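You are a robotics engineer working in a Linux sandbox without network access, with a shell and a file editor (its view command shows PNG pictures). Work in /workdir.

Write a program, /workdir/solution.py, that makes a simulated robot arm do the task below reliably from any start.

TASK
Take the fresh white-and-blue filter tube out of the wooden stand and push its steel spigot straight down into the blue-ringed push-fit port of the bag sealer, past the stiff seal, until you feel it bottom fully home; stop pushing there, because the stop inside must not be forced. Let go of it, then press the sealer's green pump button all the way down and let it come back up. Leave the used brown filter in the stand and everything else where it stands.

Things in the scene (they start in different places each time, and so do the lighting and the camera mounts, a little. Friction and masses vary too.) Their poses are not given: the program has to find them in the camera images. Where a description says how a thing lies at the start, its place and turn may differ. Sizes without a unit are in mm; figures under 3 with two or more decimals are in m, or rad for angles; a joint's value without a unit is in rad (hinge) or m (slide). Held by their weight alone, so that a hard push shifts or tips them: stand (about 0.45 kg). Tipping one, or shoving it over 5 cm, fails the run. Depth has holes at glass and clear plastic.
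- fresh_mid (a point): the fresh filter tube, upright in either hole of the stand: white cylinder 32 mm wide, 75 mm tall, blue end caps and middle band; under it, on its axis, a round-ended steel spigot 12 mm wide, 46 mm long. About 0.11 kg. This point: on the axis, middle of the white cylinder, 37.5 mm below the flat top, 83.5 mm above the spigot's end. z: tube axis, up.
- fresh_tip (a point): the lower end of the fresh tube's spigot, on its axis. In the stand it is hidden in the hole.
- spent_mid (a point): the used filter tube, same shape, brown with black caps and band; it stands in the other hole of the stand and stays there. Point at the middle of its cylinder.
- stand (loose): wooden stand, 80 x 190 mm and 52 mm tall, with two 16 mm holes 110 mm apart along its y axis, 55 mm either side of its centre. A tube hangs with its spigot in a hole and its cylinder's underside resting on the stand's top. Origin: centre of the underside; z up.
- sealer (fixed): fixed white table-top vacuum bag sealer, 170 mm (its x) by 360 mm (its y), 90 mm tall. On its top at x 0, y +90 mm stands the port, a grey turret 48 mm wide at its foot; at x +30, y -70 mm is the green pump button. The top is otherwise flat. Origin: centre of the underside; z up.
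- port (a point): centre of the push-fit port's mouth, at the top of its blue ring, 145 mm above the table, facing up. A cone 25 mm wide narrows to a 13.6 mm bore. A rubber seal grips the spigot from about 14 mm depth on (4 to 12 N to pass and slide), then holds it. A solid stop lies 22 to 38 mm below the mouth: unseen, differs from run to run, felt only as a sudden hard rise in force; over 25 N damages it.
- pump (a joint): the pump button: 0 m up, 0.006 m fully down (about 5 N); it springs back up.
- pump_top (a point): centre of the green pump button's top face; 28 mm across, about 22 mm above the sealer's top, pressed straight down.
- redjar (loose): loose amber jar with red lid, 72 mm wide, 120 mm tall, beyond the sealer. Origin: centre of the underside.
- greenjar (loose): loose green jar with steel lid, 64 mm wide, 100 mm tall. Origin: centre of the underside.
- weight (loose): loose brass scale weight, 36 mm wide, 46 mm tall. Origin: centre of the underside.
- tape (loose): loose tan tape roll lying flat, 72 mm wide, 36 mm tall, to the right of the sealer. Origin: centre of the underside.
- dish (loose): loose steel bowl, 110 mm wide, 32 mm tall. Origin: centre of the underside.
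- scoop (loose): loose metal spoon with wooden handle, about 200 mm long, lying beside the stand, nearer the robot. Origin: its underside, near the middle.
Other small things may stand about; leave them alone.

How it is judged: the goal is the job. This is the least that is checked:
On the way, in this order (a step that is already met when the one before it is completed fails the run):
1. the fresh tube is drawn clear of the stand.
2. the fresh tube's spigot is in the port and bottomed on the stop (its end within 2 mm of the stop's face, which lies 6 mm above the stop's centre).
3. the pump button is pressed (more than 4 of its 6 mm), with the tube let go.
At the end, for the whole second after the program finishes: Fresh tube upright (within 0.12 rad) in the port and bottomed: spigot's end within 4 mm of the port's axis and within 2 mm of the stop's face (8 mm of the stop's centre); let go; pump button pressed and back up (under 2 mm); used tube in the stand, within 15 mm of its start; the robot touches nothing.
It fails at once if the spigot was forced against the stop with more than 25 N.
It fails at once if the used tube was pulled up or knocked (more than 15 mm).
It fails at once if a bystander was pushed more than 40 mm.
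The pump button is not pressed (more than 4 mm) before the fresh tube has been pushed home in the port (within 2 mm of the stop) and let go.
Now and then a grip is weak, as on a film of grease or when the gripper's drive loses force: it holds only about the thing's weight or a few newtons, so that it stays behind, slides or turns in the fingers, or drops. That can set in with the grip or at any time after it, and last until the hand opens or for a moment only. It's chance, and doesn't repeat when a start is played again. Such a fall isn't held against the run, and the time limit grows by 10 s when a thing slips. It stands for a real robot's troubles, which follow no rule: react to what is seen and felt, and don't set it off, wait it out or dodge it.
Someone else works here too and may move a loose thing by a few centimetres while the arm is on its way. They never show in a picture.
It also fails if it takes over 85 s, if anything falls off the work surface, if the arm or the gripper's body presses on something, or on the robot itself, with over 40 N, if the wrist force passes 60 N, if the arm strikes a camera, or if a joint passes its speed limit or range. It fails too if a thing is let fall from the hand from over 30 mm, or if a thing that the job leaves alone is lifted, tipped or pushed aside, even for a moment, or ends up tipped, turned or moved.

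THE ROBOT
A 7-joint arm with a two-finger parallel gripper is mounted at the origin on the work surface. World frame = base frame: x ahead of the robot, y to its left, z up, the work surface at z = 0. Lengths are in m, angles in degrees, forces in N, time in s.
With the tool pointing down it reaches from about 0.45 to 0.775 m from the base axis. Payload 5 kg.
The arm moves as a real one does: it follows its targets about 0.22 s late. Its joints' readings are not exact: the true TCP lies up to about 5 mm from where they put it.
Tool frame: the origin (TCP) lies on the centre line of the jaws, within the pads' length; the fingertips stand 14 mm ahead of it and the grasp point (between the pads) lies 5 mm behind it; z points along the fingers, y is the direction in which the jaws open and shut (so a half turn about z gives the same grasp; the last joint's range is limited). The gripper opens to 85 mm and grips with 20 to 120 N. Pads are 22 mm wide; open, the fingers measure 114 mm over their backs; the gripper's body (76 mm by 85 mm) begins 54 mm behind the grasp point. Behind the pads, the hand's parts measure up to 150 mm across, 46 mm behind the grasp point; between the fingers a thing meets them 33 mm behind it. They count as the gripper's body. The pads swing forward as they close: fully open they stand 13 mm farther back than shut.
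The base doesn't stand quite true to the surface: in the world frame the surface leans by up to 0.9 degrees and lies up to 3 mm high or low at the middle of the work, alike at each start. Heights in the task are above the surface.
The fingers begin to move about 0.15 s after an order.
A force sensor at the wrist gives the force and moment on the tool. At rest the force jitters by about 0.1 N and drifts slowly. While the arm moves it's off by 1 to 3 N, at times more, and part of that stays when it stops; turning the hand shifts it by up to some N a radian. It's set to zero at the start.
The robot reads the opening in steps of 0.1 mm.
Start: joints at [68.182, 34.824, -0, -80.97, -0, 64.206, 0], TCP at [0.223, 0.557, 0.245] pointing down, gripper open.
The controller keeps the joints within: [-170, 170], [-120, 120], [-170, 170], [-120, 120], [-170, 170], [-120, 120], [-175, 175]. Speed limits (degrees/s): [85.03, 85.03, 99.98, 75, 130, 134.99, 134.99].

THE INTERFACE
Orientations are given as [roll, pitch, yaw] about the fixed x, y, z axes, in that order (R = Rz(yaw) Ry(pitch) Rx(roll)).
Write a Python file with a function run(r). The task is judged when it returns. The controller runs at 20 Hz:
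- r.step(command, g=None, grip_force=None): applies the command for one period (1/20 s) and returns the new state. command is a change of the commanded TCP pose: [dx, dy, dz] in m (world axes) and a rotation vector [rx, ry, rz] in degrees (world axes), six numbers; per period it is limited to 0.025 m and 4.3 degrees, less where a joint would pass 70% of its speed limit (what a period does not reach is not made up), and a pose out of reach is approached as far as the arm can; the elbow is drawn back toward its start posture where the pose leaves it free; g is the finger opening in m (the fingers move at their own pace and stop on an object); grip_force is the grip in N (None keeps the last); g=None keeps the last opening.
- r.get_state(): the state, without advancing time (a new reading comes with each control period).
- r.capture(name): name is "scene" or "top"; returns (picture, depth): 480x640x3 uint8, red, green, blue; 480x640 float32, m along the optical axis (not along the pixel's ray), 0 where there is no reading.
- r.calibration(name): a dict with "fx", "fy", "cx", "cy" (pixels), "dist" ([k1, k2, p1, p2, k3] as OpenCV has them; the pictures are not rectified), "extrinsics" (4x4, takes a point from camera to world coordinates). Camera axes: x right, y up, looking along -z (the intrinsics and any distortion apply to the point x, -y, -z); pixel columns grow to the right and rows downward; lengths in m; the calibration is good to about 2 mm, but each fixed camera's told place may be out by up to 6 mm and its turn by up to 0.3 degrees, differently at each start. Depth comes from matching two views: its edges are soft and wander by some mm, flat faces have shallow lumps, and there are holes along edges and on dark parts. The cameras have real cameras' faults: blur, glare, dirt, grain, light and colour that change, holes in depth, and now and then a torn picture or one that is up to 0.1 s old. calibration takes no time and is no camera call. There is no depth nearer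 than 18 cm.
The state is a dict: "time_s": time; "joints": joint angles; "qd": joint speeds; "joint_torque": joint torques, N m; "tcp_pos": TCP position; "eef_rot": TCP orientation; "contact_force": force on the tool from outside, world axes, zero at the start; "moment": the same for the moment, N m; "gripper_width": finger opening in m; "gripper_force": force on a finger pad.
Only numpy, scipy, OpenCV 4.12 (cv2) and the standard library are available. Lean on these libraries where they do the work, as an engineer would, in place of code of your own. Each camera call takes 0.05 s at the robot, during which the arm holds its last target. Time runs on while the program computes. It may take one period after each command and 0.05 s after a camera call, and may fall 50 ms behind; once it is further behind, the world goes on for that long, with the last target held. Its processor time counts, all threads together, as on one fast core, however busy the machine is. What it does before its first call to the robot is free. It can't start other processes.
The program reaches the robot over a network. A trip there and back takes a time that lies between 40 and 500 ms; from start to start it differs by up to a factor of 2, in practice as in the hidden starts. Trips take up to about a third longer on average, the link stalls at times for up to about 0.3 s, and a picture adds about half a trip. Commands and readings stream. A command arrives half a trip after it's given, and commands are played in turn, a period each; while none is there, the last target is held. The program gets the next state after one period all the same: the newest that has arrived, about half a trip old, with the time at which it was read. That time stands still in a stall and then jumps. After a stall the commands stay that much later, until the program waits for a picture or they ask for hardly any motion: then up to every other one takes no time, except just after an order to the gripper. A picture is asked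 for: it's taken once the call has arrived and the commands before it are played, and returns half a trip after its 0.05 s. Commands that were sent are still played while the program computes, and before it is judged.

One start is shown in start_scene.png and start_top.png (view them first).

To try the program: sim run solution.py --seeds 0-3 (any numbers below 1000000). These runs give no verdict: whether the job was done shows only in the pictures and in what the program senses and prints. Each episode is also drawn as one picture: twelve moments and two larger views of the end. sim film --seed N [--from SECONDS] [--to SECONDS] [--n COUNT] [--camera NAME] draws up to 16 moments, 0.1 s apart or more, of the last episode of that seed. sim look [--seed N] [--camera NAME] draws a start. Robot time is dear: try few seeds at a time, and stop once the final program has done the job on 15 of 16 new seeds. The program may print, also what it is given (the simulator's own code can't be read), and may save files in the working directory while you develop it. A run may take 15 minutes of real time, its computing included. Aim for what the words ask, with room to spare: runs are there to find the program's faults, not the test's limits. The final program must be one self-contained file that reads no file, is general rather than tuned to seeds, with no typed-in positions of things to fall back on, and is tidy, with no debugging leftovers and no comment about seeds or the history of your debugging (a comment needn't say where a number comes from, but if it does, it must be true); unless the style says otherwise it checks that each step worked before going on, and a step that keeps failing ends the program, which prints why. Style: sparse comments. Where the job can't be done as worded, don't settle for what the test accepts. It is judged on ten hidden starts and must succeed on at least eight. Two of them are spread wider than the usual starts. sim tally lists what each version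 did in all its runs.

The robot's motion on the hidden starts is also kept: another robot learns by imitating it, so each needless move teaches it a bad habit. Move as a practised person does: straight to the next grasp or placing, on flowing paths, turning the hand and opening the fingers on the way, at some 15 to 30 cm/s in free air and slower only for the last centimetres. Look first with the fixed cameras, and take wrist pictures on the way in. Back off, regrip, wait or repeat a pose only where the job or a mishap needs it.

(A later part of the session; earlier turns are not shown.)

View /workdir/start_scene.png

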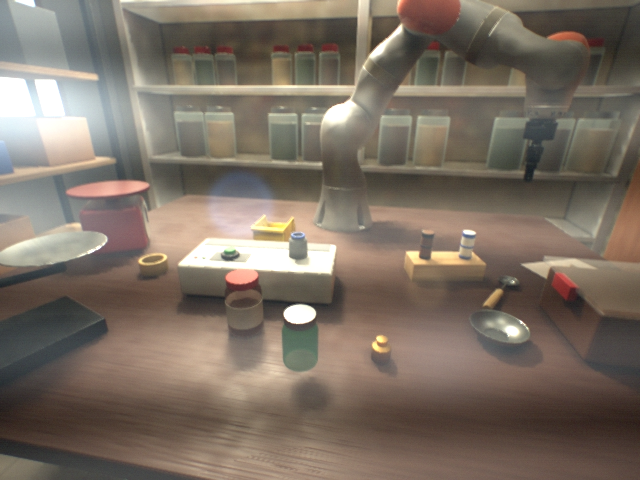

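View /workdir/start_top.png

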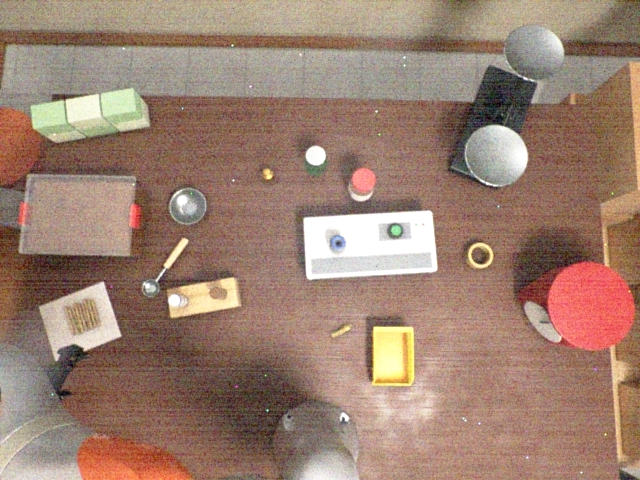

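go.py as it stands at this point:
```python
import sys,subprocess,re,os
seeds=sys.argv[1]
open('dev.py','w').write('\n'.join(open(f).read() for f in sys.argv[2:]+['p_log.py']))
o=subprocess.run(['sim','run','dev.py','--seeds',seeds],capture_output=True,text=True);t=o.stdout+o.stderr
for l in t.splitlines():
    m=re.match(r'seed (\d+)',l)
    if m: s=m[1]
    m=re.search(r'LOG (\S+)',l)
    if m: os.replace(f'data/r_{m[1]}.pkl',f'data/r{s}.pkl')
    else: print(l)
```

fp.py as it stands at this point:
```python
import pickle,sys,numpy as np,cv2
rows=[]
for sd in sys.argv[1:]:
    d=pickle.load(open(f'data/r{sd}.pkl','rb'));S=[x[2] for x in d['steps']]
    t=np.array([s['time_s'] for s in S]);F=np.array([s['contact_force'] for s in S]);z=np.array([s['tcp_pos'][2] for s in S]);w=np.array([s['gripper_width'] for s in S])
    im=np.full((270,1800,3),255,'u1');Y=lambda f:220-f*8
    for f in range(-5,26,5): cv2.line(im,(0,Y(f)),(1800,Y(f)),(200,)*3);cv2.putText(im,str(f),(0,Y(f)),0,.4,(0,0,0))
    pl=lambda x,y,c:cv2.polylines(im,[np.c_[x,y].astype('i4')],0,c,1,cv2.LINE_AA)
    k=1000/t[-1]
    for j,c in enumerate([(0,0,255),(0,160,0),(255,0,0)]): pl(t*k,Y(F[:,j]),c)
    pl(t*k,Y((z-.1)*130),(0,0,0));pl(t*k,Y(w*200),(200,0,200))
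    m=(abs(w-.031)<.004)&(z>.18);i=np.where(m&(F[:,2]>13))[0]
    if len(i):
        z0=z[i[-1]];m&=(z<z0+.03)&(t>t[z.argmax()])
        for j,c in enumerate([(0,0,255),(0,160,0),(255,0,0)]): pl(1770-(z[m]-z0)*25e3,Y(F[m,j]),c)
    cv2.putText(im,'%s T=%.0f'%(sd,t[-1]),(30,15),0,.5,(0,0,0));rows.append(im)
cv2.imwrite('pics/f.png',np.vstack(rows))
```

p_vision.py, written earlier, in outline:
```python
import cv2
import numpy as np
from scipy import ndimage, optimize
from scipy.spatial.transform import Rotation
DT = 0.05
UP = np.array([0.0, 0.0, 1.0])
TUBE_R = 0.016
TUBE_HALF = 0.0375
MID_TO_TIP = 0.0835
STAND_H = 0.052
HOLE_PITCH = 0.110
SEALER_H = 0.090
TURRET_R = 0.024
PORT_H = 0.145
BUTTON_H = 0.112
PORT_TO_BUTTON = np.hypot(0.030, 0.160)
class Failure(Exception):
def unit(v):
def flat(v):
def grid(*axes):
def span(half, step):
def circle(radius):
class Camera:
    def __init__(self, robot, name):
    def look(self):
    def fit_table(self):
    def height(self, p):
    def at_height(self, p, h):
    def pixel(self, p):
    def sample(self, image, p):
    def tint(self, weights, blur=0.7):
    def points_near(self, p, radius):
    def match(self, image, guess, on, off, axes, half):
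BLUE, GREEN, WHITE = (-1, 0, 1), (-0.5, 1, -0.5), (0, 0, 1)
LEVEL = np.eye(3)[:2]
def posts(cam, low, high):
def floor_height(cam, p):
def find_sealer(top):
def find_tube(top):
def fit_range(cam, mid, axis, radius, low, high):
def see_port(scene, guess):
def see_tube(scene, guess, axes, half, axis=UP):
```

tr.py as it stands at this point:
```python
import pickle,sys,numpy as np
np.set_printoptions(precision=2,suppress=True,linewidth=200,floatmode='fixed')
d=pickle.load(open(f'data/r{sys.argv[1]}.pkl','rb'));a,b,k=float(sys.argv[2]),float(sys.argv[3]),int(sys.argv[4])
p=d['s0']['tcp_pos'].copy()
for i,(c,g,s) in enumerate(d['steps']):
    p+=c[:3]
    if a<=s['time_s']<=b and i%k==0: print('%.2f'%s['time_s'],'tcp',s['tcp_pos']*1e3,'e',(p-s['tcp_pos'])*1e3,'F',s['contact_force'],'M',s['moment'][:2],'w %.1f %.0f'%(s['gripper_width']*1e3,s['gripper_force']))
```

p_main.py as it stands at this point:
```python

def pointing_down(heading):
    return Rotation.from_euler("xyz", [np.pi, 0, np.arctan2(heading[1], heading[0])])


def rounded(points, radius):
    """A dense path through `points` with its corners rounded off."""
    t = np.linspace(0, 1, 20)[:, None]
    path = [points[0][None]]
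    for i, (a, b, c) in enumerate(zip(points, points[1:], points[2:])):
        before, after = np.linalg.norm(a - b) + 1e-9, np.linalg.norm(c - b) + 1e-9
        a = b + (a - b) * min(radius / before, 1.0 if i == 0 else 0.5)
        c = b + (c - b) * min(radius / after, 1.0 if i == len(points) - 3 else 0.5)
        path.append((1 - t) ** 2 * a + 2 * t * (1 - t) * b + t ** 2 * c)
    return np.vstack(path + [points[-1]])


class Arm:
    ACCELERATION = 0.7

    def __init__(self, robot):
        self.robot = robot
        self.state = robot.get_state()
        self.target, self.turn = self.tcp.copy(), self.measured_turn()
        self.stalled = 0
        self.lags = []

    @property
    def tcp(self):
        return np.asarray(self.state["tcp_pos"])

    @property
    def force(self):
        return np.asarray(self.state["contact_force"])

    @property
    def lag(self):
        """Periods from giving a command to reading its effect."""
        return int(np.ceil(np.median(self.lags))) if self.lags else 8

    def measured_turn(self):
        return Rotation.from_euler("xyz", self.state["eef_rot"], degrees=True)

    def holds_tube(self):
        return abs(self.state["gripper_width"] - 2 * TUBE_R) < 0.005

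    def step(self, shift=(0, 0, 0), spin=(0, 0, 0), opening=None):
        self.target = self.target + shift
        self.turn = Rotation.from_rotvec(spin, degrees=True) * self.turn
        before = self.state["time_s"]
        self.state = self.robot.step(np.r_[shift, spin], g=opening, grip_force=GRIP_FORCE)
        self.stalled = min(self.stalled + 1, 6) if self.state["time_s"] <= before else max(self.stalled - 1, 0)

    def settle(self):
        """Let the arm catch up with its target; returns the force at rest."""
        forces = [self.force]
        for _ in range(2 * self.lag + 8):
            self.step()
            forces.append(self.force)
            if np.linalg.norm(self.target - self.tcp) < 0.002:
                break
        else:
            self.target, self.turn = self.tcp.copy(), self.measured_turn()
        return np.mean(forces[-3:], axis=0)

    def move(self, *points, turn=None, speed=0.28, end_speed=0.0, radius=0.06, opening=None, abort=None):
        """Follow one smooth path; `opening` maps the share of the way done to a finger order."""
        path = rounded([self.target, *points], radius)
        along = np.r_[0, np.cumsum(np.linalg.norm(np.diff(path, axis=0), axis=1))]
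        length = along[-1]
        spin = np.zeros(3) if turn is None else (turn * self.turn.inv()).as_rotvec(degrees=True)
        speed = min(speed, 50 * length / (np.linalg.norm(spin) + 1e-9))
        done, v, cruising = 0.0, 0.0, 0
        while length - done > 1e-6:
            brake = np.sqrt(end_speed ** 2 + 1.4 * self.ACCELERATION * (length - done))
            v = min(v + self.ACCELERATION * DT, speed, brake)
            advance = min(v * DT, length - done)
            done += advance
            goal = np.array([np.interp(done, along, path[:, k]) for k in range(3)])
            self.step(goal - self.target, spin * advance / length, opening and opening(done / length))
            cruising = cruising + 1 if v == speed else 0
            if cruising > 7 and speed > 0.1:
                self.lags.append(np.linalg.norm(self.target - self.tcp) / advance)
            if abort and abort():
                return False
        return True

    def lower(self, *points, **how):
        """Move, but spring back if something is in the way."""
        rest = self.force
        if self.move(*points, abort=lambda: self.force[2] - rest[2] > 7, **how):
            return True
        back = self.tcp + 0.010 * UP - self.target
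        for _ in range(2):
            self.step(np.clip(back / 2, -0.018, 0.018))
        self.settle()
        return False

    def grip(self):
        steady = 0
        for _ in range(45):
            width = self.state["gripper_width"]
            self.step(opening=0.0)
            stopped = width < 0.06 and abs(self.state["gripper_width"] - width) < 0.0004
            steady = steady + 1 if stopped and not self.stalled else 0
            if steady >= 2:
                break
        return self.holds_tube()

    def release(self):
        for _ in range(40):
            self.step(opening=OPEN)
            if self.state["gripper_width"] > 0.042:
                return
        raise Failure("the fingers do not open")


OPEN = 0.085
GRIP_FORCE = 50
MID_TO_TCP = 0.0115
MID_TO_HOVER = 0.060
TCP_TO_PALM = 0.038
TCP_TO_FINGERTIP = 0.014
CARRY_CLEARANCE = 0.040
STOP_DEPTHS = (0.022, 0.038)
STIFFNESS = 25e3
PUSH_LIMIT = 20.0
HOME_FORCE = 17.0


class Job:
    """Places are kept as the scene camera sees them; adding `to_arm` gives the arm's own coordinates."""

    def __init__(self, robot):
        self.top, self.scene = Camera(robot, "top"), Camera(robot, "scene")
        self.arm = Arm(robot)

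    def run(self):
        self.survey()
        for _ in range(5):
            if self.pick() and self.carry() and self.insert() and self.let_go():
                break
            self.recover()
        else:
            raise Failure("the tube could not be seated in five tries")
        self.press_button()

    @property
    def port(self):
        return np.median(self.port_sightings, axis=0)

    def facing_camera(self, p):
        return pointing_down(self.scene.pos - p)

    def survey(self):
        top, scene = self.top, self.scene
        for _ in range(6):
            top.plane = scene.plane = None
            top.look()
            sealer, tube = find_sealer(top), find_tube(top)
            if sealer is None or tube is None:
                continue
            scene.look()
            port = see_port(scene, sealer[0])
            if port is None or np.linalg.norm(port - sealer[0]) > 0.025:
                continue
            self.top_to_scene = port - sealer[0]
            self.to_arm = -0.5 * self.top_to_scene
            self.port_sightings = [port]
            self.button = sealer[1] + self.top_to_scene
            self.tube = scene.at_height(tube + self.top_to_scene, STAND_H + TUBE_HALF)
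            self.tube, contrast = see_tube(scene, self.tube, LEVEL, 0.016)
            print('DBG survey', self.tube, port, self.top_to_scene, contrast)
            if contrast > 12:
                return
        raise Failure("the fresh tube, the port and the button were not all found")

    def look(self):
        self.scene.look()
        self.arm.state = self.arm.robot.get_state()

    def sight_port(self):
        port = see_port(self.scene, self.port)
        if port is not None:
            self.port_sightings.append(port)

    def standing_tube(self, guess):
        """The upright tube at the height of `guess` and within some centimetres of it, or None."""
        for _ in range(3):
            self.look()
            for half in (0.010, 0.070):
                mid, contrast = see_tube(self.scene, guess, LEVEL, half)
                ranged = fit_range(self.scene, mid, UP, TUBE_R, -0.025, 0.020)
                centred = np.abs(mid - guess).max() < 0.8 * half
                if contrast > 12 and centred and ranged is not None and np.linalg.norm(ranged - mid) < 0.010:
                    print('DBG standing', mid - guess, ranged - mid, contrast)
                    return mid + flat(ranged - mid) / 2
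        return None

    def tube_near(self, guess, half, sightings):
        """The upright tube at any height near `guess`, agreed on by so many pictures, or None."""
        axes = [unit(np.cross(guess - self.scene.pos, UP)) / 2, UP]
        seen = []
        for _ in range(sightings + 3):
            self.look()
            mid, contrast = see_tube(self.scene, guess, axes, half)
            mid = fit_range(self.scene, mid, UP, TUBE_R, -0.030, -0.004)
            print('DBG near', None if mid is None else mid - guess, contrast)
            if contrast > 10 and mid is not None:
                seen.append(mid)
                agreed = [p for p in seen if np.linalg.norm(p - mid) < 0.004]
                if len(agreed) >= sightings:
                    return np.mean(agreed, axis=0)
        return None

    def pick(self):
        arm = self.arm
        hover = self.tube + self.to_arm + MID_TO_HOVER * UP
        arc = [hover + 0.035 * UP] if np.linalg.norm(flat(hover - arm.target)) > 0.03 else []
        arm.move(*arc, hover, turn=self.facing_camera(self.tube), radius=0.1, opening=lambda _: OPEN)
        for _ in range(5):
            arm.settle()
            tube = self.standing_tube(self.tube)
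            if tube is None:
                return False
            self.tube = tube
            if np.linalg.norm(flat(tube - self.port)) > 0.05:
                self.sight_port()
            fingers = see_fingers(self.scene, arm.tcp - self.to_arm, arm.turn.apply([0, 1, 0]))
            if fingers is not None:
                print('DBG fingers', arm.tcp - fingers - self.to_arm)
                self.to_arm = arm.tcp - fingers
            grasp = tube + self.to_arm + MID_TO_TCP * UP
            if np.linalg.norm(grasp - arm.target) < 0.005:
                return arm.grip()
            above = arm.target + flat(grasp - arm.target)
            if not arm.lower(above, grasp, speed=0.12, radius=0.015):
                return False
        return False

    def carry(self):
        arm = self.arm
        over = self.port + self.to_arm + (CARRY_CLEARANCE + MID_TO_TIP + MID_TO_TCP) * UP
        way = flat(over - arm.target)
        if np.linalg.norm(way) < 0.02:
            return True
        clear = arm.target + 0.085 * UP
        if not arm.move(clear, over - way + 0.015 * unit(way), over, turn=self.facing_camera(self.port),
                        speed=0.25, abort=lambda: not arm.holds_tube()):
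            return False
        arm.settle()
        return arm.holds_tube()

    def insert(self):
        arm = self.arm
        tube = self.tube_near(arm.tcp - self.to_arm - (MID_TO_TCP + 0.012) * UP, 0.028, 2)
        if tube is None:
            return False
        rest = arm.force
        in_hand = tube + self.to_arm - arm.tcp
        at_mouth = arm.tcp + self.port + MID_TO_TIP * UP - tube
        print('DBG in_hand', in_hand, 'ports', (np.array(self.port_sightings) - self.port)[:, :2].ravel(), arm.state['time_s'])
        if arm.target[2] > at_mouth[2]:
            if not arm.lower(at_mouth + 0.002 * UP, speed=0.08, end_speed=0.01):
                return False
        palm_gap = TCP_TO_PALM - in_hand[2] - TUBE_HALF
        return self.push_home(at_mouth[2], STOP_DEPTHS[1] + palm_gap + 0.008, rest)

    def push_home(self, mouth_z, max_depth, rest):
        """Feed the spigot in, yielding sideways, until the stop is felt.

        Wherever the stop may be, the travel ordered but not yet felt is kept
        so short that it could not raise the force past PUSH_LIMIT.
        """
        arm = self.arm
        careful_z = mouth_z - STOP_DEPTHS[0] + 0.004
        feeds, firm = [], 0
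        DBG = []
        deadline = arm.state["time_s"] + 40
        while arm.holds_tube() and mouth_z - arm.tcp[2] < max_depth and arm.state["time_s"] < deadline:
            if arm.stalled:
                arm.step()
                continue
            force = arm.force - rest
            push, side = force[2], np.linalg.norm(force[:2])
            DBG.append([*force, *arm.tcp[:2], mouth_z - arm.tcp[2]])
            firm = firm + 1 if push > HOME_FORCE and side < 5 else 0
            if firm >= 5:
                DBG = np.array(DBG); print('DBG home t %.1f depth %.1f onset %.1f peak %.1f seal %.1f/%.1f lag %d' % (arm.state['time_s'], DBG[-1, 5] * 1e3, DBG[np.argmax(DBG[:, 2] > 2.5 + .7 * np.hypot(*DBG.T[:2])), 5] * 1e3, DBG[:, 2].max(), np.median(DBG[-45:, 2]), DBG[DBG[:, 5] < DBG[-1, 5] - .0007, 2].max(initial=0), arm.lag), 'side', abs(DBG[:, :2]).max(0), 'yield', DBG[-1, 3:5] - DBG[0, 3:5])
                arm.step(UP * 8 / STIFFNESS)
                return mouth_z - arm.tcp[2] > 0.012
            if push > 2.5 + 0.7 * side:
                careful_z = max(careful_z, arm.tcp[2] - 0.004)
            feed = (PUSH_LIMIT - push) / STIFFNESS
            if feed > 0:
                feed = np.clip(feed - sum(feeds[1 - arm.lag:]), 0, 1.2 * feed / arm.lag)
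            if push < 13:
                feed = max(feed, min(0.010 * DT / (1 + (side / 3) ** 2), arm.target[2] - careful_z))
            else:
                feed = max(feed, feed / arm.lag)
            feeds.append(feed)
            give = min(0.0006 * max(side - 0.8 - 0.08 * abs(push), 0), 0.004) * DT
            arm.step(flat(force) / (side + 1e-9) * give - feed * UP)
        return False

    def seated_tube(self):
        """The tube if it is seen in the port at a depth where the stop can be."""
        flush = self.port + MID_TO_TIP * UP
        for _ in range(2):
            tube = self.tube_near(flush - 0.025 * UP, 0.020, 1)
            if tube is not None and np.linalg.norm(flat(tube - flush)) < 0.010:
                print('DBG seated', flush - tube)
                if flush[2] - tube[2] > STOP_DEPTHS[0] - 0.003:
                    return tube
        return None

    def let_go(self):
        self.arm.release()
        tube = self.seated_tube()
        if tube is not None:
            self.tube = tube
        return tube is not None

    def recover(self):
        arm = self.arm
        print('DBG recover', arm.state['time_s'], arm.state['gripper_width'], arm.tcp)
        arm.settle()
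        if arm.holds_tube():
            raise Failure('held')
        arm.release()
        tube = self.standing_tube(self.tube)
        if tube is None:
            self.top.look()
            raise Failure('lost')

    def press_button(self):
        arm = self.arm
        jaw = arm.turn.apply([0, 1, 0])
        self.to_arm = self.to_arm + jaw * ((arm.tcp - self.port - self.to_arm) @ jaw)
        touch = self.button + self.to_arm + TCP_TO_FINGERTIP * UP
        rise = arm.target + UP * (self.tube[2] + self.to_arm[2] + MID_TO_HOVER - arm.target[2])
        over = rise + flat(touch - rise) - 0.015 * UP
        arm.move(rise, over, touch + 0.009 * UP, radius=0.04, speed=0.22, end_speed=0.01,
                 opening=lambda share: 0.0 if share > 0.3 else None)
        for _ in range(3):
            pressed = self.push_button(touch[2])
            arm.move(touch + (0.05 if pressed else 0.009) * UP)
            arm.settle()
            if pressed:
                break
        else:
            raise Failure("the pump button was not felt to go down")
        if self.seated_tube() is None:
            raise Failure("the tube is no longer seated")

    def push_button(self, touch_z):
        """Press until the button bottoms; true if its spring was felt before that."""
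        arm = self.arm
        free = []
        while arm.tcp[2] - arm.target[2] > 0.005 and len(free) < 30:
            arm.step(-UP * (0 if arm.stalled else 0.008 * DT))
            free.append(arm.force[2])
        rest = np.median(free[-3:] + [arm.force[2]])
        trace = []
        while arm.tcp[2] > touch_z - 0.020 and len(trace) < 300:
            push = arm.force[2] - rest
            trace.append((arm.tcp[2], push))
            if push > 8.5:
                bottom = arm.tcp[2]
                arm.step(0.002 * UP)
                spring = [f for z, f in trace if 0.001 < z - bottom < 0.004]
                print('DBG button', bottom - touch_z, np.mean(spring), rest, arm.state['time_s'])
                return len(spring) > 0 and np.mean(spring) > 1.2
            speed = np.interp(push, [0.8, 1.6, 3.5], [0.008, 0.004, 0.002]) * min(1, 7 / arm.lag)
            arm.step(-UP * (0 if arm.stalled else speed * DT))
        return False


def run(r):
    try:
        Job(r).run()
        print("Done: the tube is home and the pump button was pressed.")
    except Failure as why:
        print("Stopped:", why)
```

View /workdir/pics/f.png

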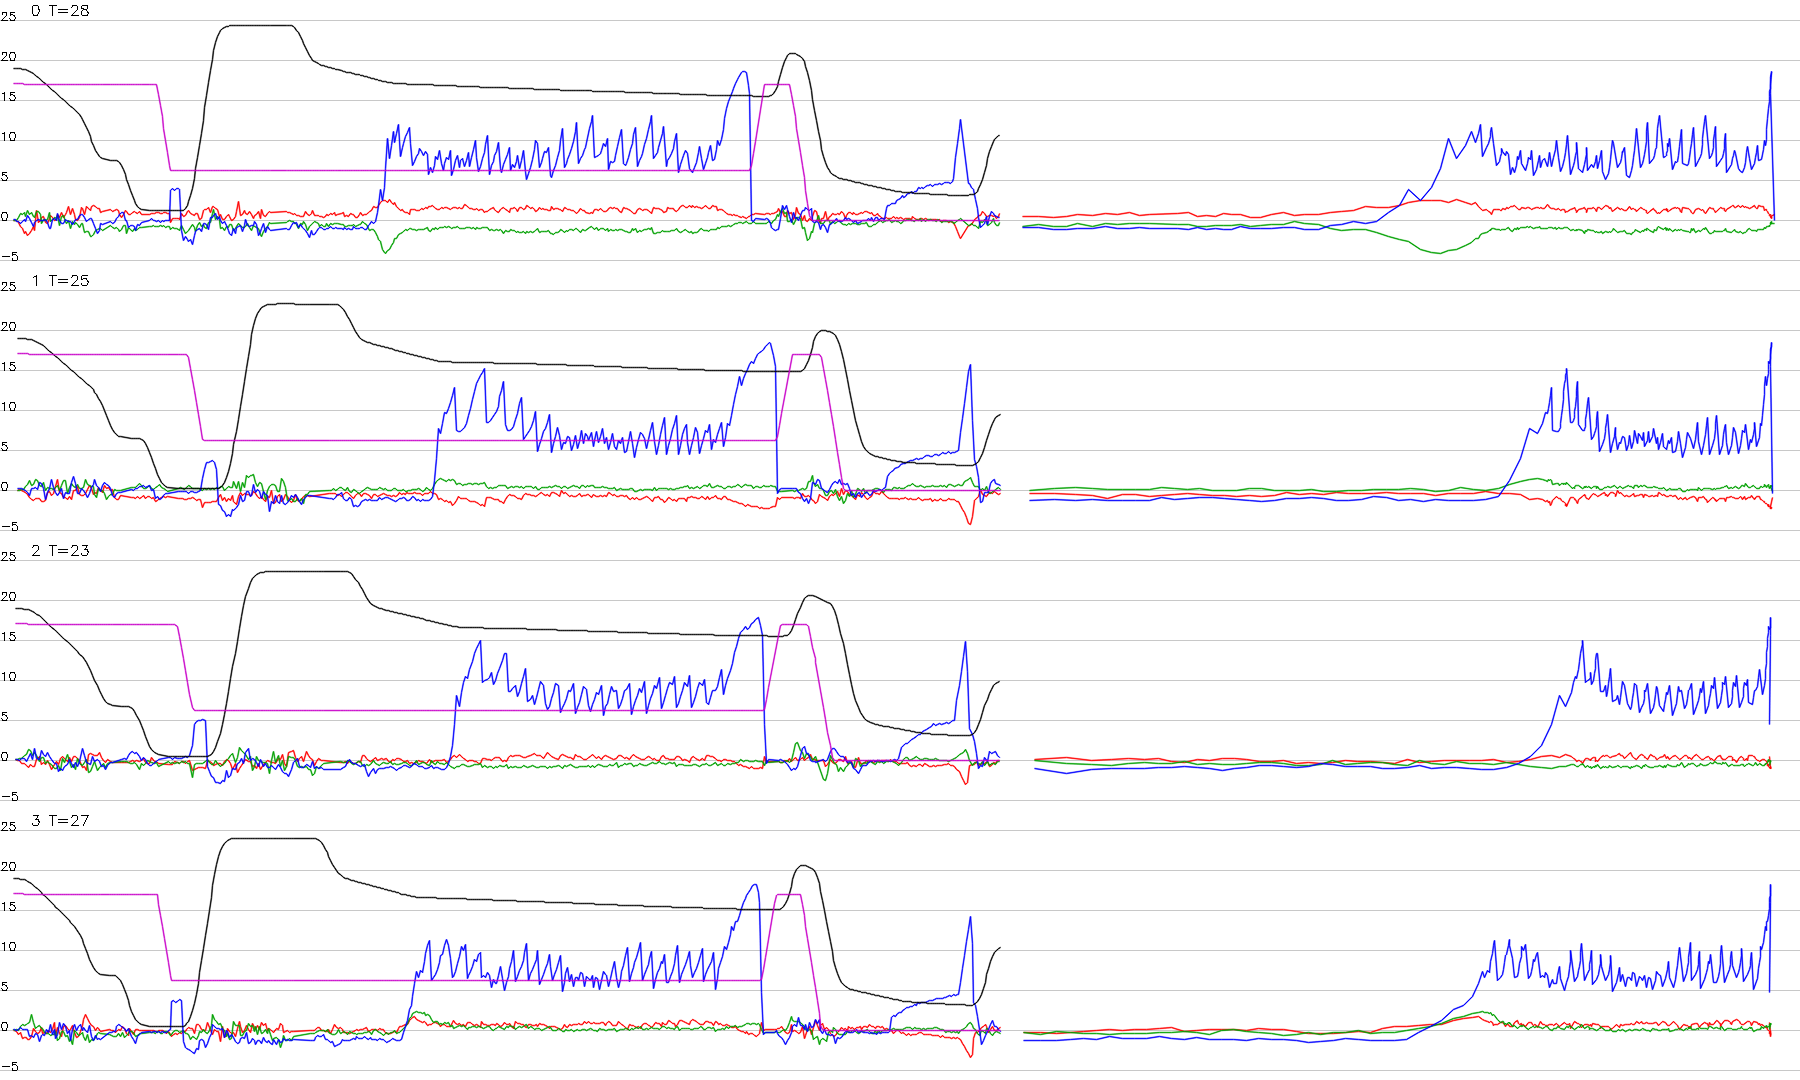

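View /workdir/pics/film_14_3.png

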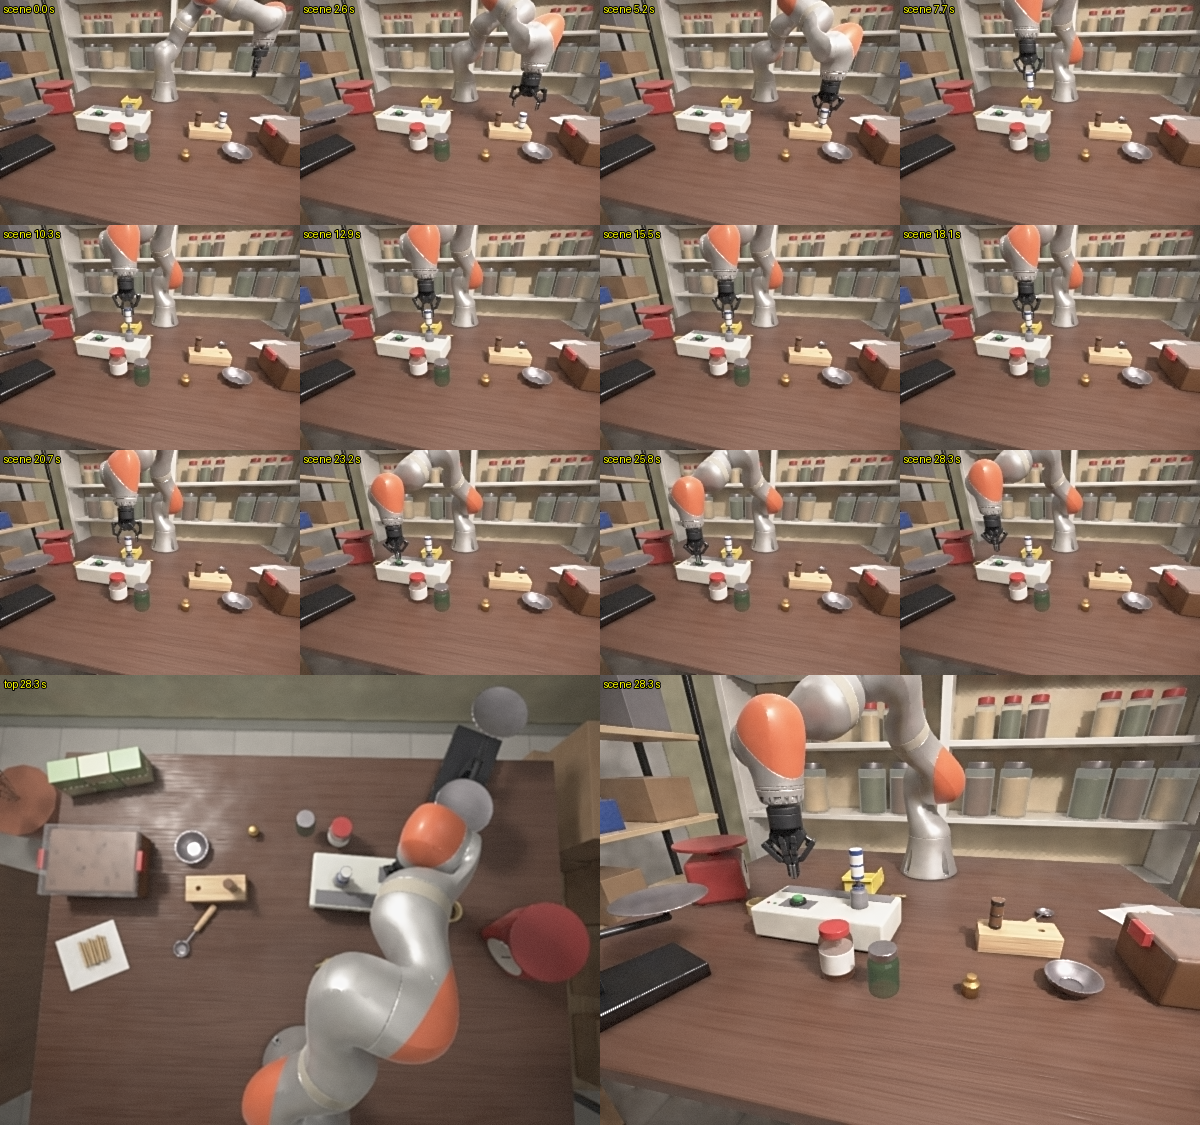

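```bash
cd /workdir; python3 - <<'E'
s=open('p_main.py').read()
def R(a,b):
    global s
    assert s.count(a)==1,a
    s=s.replace(a,b)
R("PUSH_LIMIT = 20.0\nHOME_FORCE = 17.0","PUSH_LIMIT = 23.5\nHOME_FORCES = (19.0, 21.5)")
R("feeds, firm = [], 0","feeds, sliding, firm = [], [], 0")
R("""            firm = firm + 1 if push > HOME_FORCE and side < 5 else 0
            if firm >= 5:""","""            # The seal sticks and slips, with spikes far above its sliding force.
            seal = np.median(sliding[-60:]) if sliding else 0
            firm = firm + 1 if push > np.clip(seal + 12, *HOME_FORCES) and side < 5 else 0
            if firm >= 3:""")
R("""                careful_z = max(careful_z, arm.tcp[2] - 0.004)
""","""                careful_z = max(careful_z, arm.tcp[2] - 0.004)
                sliding.append(push)
""")
R("touch + 0.009 * UP, radius","touch + 0.011 * UP, radius")
R("else 0.009)","else 0.011)")
open('p_main.py','w').write(s)
E
python3 go.py 4-11 p_vision.py p_main.py > o.txt; grep -v -e 'DBG near' -e drawn o.txt; python3 fp.py 4 5 6 7 8 9 10 11
```

View /workdir/pics/f.png

```text
seed 4: ran (23.38 s)
  peaks (forces smoothed over 0.04 s; joint_speed as a share of its limit): {'wrist_N': 20.53, 'joint_speed': 0.3}
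  printed:
    DBG survey [0.5215 0.2206 0.0953] [ 0.5193 -0.035   0.1509] [-0.0011 -0.0023  0.005 ] 45.564148
    DBG standing [0. 0. 0.] [-0.  0. -0.] 43.362633
    DBG fingers [-0.0001 -0.002   0.    ]
    DBG standing [0. 0. 0.] [ 0. -0.  0.] 49.570633
    DBG fingers [0.     0.0005 0.    ]
    DBG in_hand [ 0.0016  0.0027 -0.0122] ports [ 0.     -0.0002  0.0009  0.0001 -0.0001  0.    ] 7.7833
    DBG home t 14.9 depth 24.1 onset 15.4 peak 20.6 seal 7.3/10.0 lag 7 side [1.7673 1.3257] yield [-0.0001 -0.0012]
    DBG seated [0.0002 0.0001 0.0241]
    DBG button -0.006414515074884247 4.058065842696922 -0.4256319753022308 20.9583
    DBG seated [-0.001  -0.      0.0237]
    Done: the tube is home and the pump button was pressed.
seed 5: ran (31.55 s)
  peaks (forces smoothed over 0.04 s; joint_speed as a share of its limit): {'wrist_N': 21.65, 'joint_speed': 0.45}
  printed:
    DBG survey [0.6703 0.22   0.0951] [ 0.5201 -0.1026  0.1509] [0.0052 0.0005 0.0042] 65.17613
    DBG standing [0.     0.0005 0.    ] [-0.0007  0.0001 -0.0004] 66.67609
    DBG fingers [-0.0001 -0.0005  0.    ]
    DBG standing [ 0.     -0.0005  0.    ] [-0.0006  0.0001 -0.0003] 53.30025
    DBG fingers [0.0001 0.001  0.    ]
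    DBG in_hand [ 0.0049  0.0042 -0.0105] ports [ 0.      0.0002  0.0008  0.     -0.     -0.    ] 9.0667
    DBG home t 23.1 depth 33.0 onset 14.5 peak 22.1 seal 10.5/14.5 lag 7 side [3.906  3.4979] yield [-0.001  -0.0014]
    DBG seated [-0.0017 -0.0008  0.0324]
    DBG button -0.006548318099689254 3.572424541533335 -0.009871577411229071 28.975
    DBG seated [-0.0007 -0.0013  0.0327]
    Done: the tube is home and the pump button was pressed.
seed 6: ran (30.61 s)
  peaks (forces smoothed over 0.04 s; joint_speed as a share of its limit): {'wrist_N': 21.78, 'joint_speed': 0.36}
  printed:
    DBG survey [0.4869 0.0936 0.0935] [ 0.5539 -0.0891  0.1499] [0.0039 0.0013 0.0063] 43.00655
    DBG standing [0.     0.0005 0.    ] [-0.0025 -0.0002 -0.0011] 34.40051
    DBG fingers [ 0.     -0.0005 -0.    ]
    DBG standing [0.0015 0.0005 0.    ] [-0.0021 -0.0001 -0.001 ] 40.67848
    DBG fingers [0. 0. 0.]
    DBG recover 5.7167 0.023353 [0.4844 0.0926 0.1535]
    DBG standing [0.0005 0.     0.    ] [-0.0016 -0.0001 -0.0008] 43.87707
    DBG standing [0.001 0.    0.   ] [-0.0024 -0.0002 -0.0011] 38.43214
    DBG fingers [0. 0. 0.]
    DBG standing [0.001 0.    0.   ] [-0.0031 -0.0002 -0.0014] 46.36639
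    DBG fingers [0. 0. 0.]
    DBG in_hand [-0.0005  0.0021 -0.0175] ports [ 0.     -0.0004 -0.0004  0.     -0.001  -0.0005  0.0003  0.      0.
      0.    ] 12.4
    DBG home t 22.4 depth 28.9 onset 15.5 peak 22.5 seal 9.3/13.4 lag 6 side [3.7496 0.9263] yield [-0.0004 -0.0011]
    DBG seated [-0.0002 -0.0003  0.0279]
    DBG button -0.005089895398212918 3.972081136613176 -0.1504033657391726 28.1833
    DBG seated [ 0.0004 -0.0001  0.0281]
    Done: the tube is home and the pump button was pressed.
seed 7: ran (34.58 s)
  peaks (forces smoothed over 0.04 s; joint_speed as a share of its limit): {'wrist_N': 21.31, 'joint_speed': 0.3}
  printed:
    DBG survey [0.6278 0.1886 0.094 ] [ 0.5604 -0.0376  0.1494] [0.0013 0.0048 0.0003] 66.76305
    DBG standing [0. 0. 0.] [-0.0019  0.0002 -0.001 ] 73.57323
    DBG standing [0.0005 0.     0.    ] [-0.0014  0.0001 -0.0007] 67.23929
    DBG fingers [-0.0012 -0.0129  0.    ]
    DBG standing [ 0.001  -0.0005  0.    ] [-0.0016  0.0001 -0.0008] 67.58942
    DBG in_hand [ 0.0003 -0.0074 -0.0115] ports [-0.0002  0.      0.0001 -0.0001  0.0003 -0.     -0.0001  0.    ] 8.5333
    DBG home t 26.0 depth 39.8 onset 8.5 peak 22.1 seal 9.4/15.0 lag 6 side [1.7513 4.562 ] yield [0.0015 0.0016]
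    DBG seated [-0.0022  0.0043  0.0387]
    DBG button -0.006948819076214349 4.132634723577467 -0.5530713448961184 32.1417
    DBG seated [-0.0016  0.0042  0.0389]
    Done: the tube is home and the pump button was pressed.
seed 8: ran (28.55 s)
  peaks (forces smoothed over 0.04 s; joint_speed as a share of its limit): {'wrist_N': 22.66, 'joint_speed': 0.3}
  printed:
    DBG survey [0.5133 0.2768 0.0871] [ 0.5111 -0.0331  0.1442] [-0.0009 -0.0005  0.0042] 63.501266
    DBG standing [-0.0005  0.      0.    ] [-0.0013  0.0002 -0.0006] 59.219433
    DBG fingers [-0.0007 -0.0044  0.    ]
    DBG standing [0.001 0.    0.   ] [-0.0003  0.0001 -0.0001] 53.70695
    DBG fingers [-0.0005 -0.003   0.    ]
    DBG in_hand [ 0.0003 -0.0034 -0.0112] ports [-0.0004 -0.0003  0.      0.      0.0001  0.0008] 8.0417
    DBG home t 20.9 depth 32.2 onset 15.2 peak 22.7 seal 10.0/12.4 lag 7 side [2.458 4.39 ] yield [0.0011 0.0036]
    DBG seated [-0.0004 -0.0011  0.0318]
    DBG button -0.0002306993865729967 4.020782267299458 -0.4142284812140452 26.0917
    DBG seated [-0.0004 -0.0011  0.0318]
    Done: the tube is home and the pump button was pressed.
seed 9: ran (30.61 s)
  peaks (forces smoothed over 0.04 s; joint_speed as a share of its limit): {'wrist_N': 21.68, 'joint_speed': 0.38}
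  printed:
    DBG survey [0.5963 0.2087 0.0933] [ 0.5514 -0.0938  0.1476] [-0.0084  0.0015 -0.0024] 66.63087
    DBG standing [0. 0. 0.] [-0.0023  0.0002 -0.0011] 60.845436
    DBG fingers [-0.0002 -0.002  -0.    ]
    DBG standing [0.001 0.    0.   ] [-0.0019  0.0002 -0.001 ] 60.898827
    DBG fingers [0. 0. 0.]
    DBG recover 5.6917 0.02057 [0.5994 0.2056 0.1576]
    DBG standing [0.001 0.    0.   ] [-0.0019  0.0002 -0.001 ] 60.539722
    DBG standing [0.001 0.    0.   ] [-0.0022  0.0002 -0.0011] 60.6095
    DBG fingers [0.     0.0005 0.    ]
    DBG standing [0.001 0.    0.   ] [-0.0016  0.0001 -0.0008] 58.9023
    DBG fingers [0. 0. 0.]
    DBG in_hand [ 0.0025  0.0032 -0.0139] ports [ 0.     -0.0006  0.      0.     -0.0009  0.0019  0.0012 -0.     -0.0006
      0.0028] 12.85
    DBG home t 22.1 depth 25.9 onset 15.7 peak 22.3 seal 10.6/12.9 lag 7 side [2.5261 1.6344] yield [-0.0005 -0.0015]
    DBG seated [-0.0001 -0.      0.025 ]
    DBG button -0.006378368836371731 4.383939086720479 -0.9365614533890678 28.1833
    DBG seated [ 0.0006 -0.0003  0.0256]
    Done: the tube is home and the pump button was pressed.
seed 10: ran (24.17 s)
  peaks (forces smoothed over 0.04 s; joint_speed as a share of its limit): {'wrist_N': 21.97, 'joint_speed': 0.37}
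  printed:
    DBG survey [0.4741 0.133  0.0897] [ 0.5928 -0.0998  0.1464] [-0.0011  0.0049  0.0027] 48.139267
    DBG standing [0. 0. 0.] [0.0002 0.     0.0001] 44.426167
    DBG fingers [ 0.0001 -0.003   0.    ]
    DBG standing [ 0.     -0.0005  0.    ] [-0.0001 -0.     -0.0001] 51.101925
    DBG fingers [-0.     0.001  0.   ]
    DBG in_hand [-0.0001  0.0031 -0.012 ] ports [ 0.0002  0.      0.      0.0007 -0.0007 -0.    ] 7.7
    DBG home t 16.1 depth 27.3 onset 14.8 peak 21.8 seal 9.0/11.8 lag 6 side [3.3157 1.041 ] yield [-0.0002 -0.0019]
    DBG seated [-0.0003  0.0012  0.0271]
    DBG button -0.0015180692689572145 4.479931682129793 -0.9382069760315437 21.7417
    DBG seated [0.0004 0.0015 0.0273]
    Done: the tube is home and the pump button was pressed.
seed 11: ran (2.4 s)
  peaks (forces smoothed over 0.04 s; joint_speed as a share of its limit): {'wrist_N': 0.03, 'joint_speed': 0.0}
  printed:
    Stopped: the fresh tube, the port and the button were not all found
8 run
Traceback (most recent call last):
  File "/workdir/fp.py", line 9, in <module>
    k=1000/t[-1]
           ~^^^^
IndexError: index -1 is out of bounds for axis 0 with size 0
```

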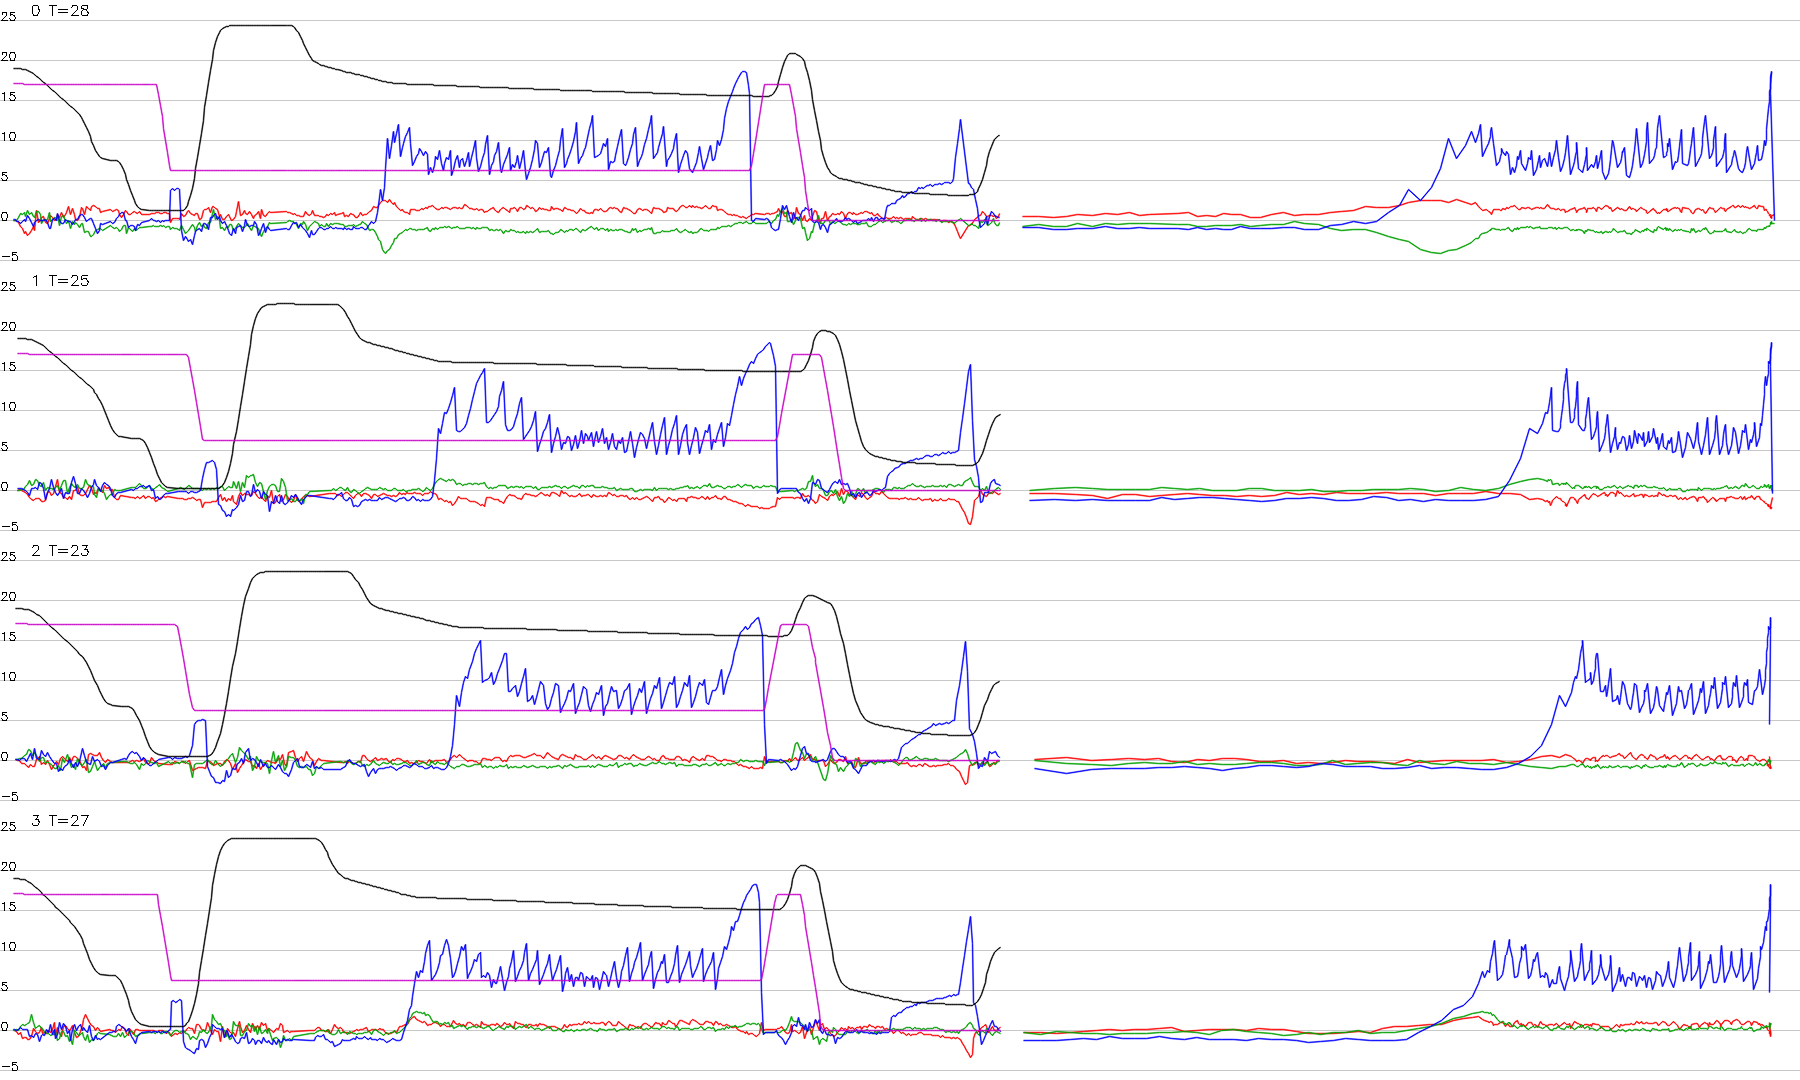

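```bash
cd /workdir; cat > t3.py <<'E'
from p_vision import *
import pickle,lib
np.set_printoptions(precision=3,suppress=True,linewidth=200)
class F:
    def __init__(s,i): s.d=pickle.load(open(f'data/r{i}.pkl','rb'))
    def calibration(s,n): return s.d['cal'][n]
    def capture(s,n): return s.d['pics'][s.k][3:]
if __name__=='__main__':
    f=F(11);print([p[0] for p in f.d['pics']]);f.k=0;top=Camera(f,'top');top.look()
    print(find_sealer(top),find_tube(top))
    for p in posts(top,.1,.17):print(p,floor_height(top,p))
    a=cv2.resize(np.hstack([top.rgb.astype('u1')[140:330,150:470,::-1],lib.hcol(top.height(top.cloud))[140:330,150:470]]),None,fx=2.5,fy=2.5)
    o=[]
    for i,k in((7,2),(7,3),(8,2),(8,3)):
        f=F(i);f.k=k;sc=Camera(f,'scene');sc.look();u,v=sc.pixel(f.d['pics'][k][2]['tcp_pos']).astype(int)
        o.append(cv2.resize(sc.rgb.astype('u1')[v-100:v+50,u-45:u+55,::-1],None,fx=4,fy=4))
    cv2.imwrite('pics/pv.png',np.vstack([a,np.hstack(o)]))
E
python3 t3.py; python3 tr.py 9 4.6 7.3 2
```

View /workdir/pics/pv.png

```text
['top', 'top', 'top', 'top', 'top', 'top']
None [0.417 0.369 0.094]
[ 0.778 -0.201  0.123] 0.05213985121335307
[0.603 0.504 0.118] 0.06243894986410026
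[ 0.529 -0.082  0.131] 0.09151590220229296
[ 0.512 -0.237  0.114] 0.08987878471594232
[ 0.484 -0.632  0.147] 0.18854540375937062
[0.417 0.369 0.121] 0.04765622347375152
[0.403 0.477 0.121] 0.050989506148070046
4.64 tcp [599.21 206.06 106.02] e [ 0.00  0.00 -0.01] F [-0.62 -0.21 -0.24] M [-0.00 -0.01] w 70.5 0
4.74 tcp [599.21 206.06 106.01] e [ 0.00 -0.00  0.00] F [-0.62 -0.32 -0.14] M [-0.00 -0.01] w 56.1 0
4.84 tcp [599.21 206.05 106.00] e [0.00 0.01 0.01] F [-0.60 -0.26 -0.09] M [-0.00 -0.01] w 40.9 0
4.94 tcp [599.30 206.08 106.16] e [-0.08 -0.02 -0.15] F [-1.36 -0.47  3.12] M [-0.03  0.17] w 31.0 49
5.04 tcp [599.29 206.08 106.15] e [-0.07 -0.02 -0.14] F [-1.37 -0.63  4.05] M [-0.00  0.13] w 31.0 49
5.14 tcp [599.29 206.07 106.13] e [-0.08 -0.01  5.13] F [-0.90 -0.38  3.13] M [-0.03  0.04] w 31.0 50
5.24 tcp [599.17 206.04 106.13] e [ 0.05  0.02 17.38] F [-0.46 -0.26 -1.14] M [ 0.02 -0.02] w 31.8 6
5.34 tcp [599.11 206.04 108.30] e [ 0.10 -0.06 34.46] F [-0.22 -0.66 -1.96] M [ 0.03 -0.01] w 31.8 6
5.44 tcp [599.08 206.05 115.13] e [ 0.02 -0.73 52.37] F [-0.33 -0.47 -2.37] M [-0.01 -0.01] w 31.8 5
5.54 tcp [599.15 206.07 127.98] e [-0.26 -2.23 64.47] F [-0.08 -0.58 -1.40] M [-0.03 -0.01] w 31.8 3
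5.64 tcp [599.31 205.89 146.75] e [-0.77 -4.47 70.58] F [-0.49 -0.58 -1.19] M [ 0.01 -0.02] w 28.7 0
5.74 tcp [599.41 205.16 169.09] e [-1.10 -5.36 60.63] F [ 0.11 -1.14 -0.17] M [ 0.01 -0.01] w 12.6 0
5.84 tcp [599.32 203.61 192.94] e [-1.01 -3.82 36.78] F [-0.47  0.07 -0.61] M [ 0.00 -0.01] w 0.1 0
5.94 tcp [599.22 201.77 212.86] e [-0.91 -1.98 16.86] F [-0.55 -0.57  2.07] M [-0.02 -0.02] w 0.0 0
6.04 tcp [598.83 200.66 222.80] e [-0.53 -0.87  6.92] F [-0.07 -0.54  0.87] M [-0.01 -0.00] w 0.0 0
6.14 tcp [598.55 200.15 226.97] e [-0.24 -0.35  2.75] F [-0.26 -0.50  0.18] M [-0.01 -0.00] w 0.0 0
6.24 tcp [598.41 199.93 228.64] e [-0.10 -0.14  1.08] F [-0.36 -0.67 -0.32] M [-0.01 -0.01] w 0.0 0
6.34 tcp [598.35 199.85 229.30] e [-0.04 -0.05  0.42] F [-0.54 -0.73 -0.47] M [-0.01 -0.01] w 0.0 0
6.44 tcp [598.32 199.81 229.56] e [-0.02 -0.02  0.17] F [-0.58 -0.86 -0.43] M [-0.01 -0.01] w 0.5 0
6.54 tcp [598.31 199.80 229.66] e [-0.01 -0.01  0.07] F [-0.28 -0.54 -0.47] M [-0.01 -0.01] w 14.5 0
6.64 tcp [598.31 199.79 229.69] e [-0.00  0.00  0.03] F [-0.47 -0.64 -0.36] M [-0.00 -0.01] w 29.5 0
6.74 tcp [598.31 199.79 229.71] e [-0.00  0.00  0.02] F [-0.39 -0.66 -0.38] M [-0.01 -0.01] w 44.5 0
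7.03 tcp [598.31 199.79 229.72] e [ 0.06  0.45 -5.23] F [-0.35 -0.66 -0.47] M [-0.00 -0.01] w 84.5 0
7.13 tcp [598.34 199.81 229.52] e [  0.18   1.45 -17.24] F [-0.41 -0.56 -0.31] M [-0.01 -0.02] w 84.9 0
7.23 tcp [598.43 200.07 227.07] e [  0.33   2.81 -33.96] F [-0.52 -0.46  0.03] M [-0.01 -0.01] w 84.9 0
```

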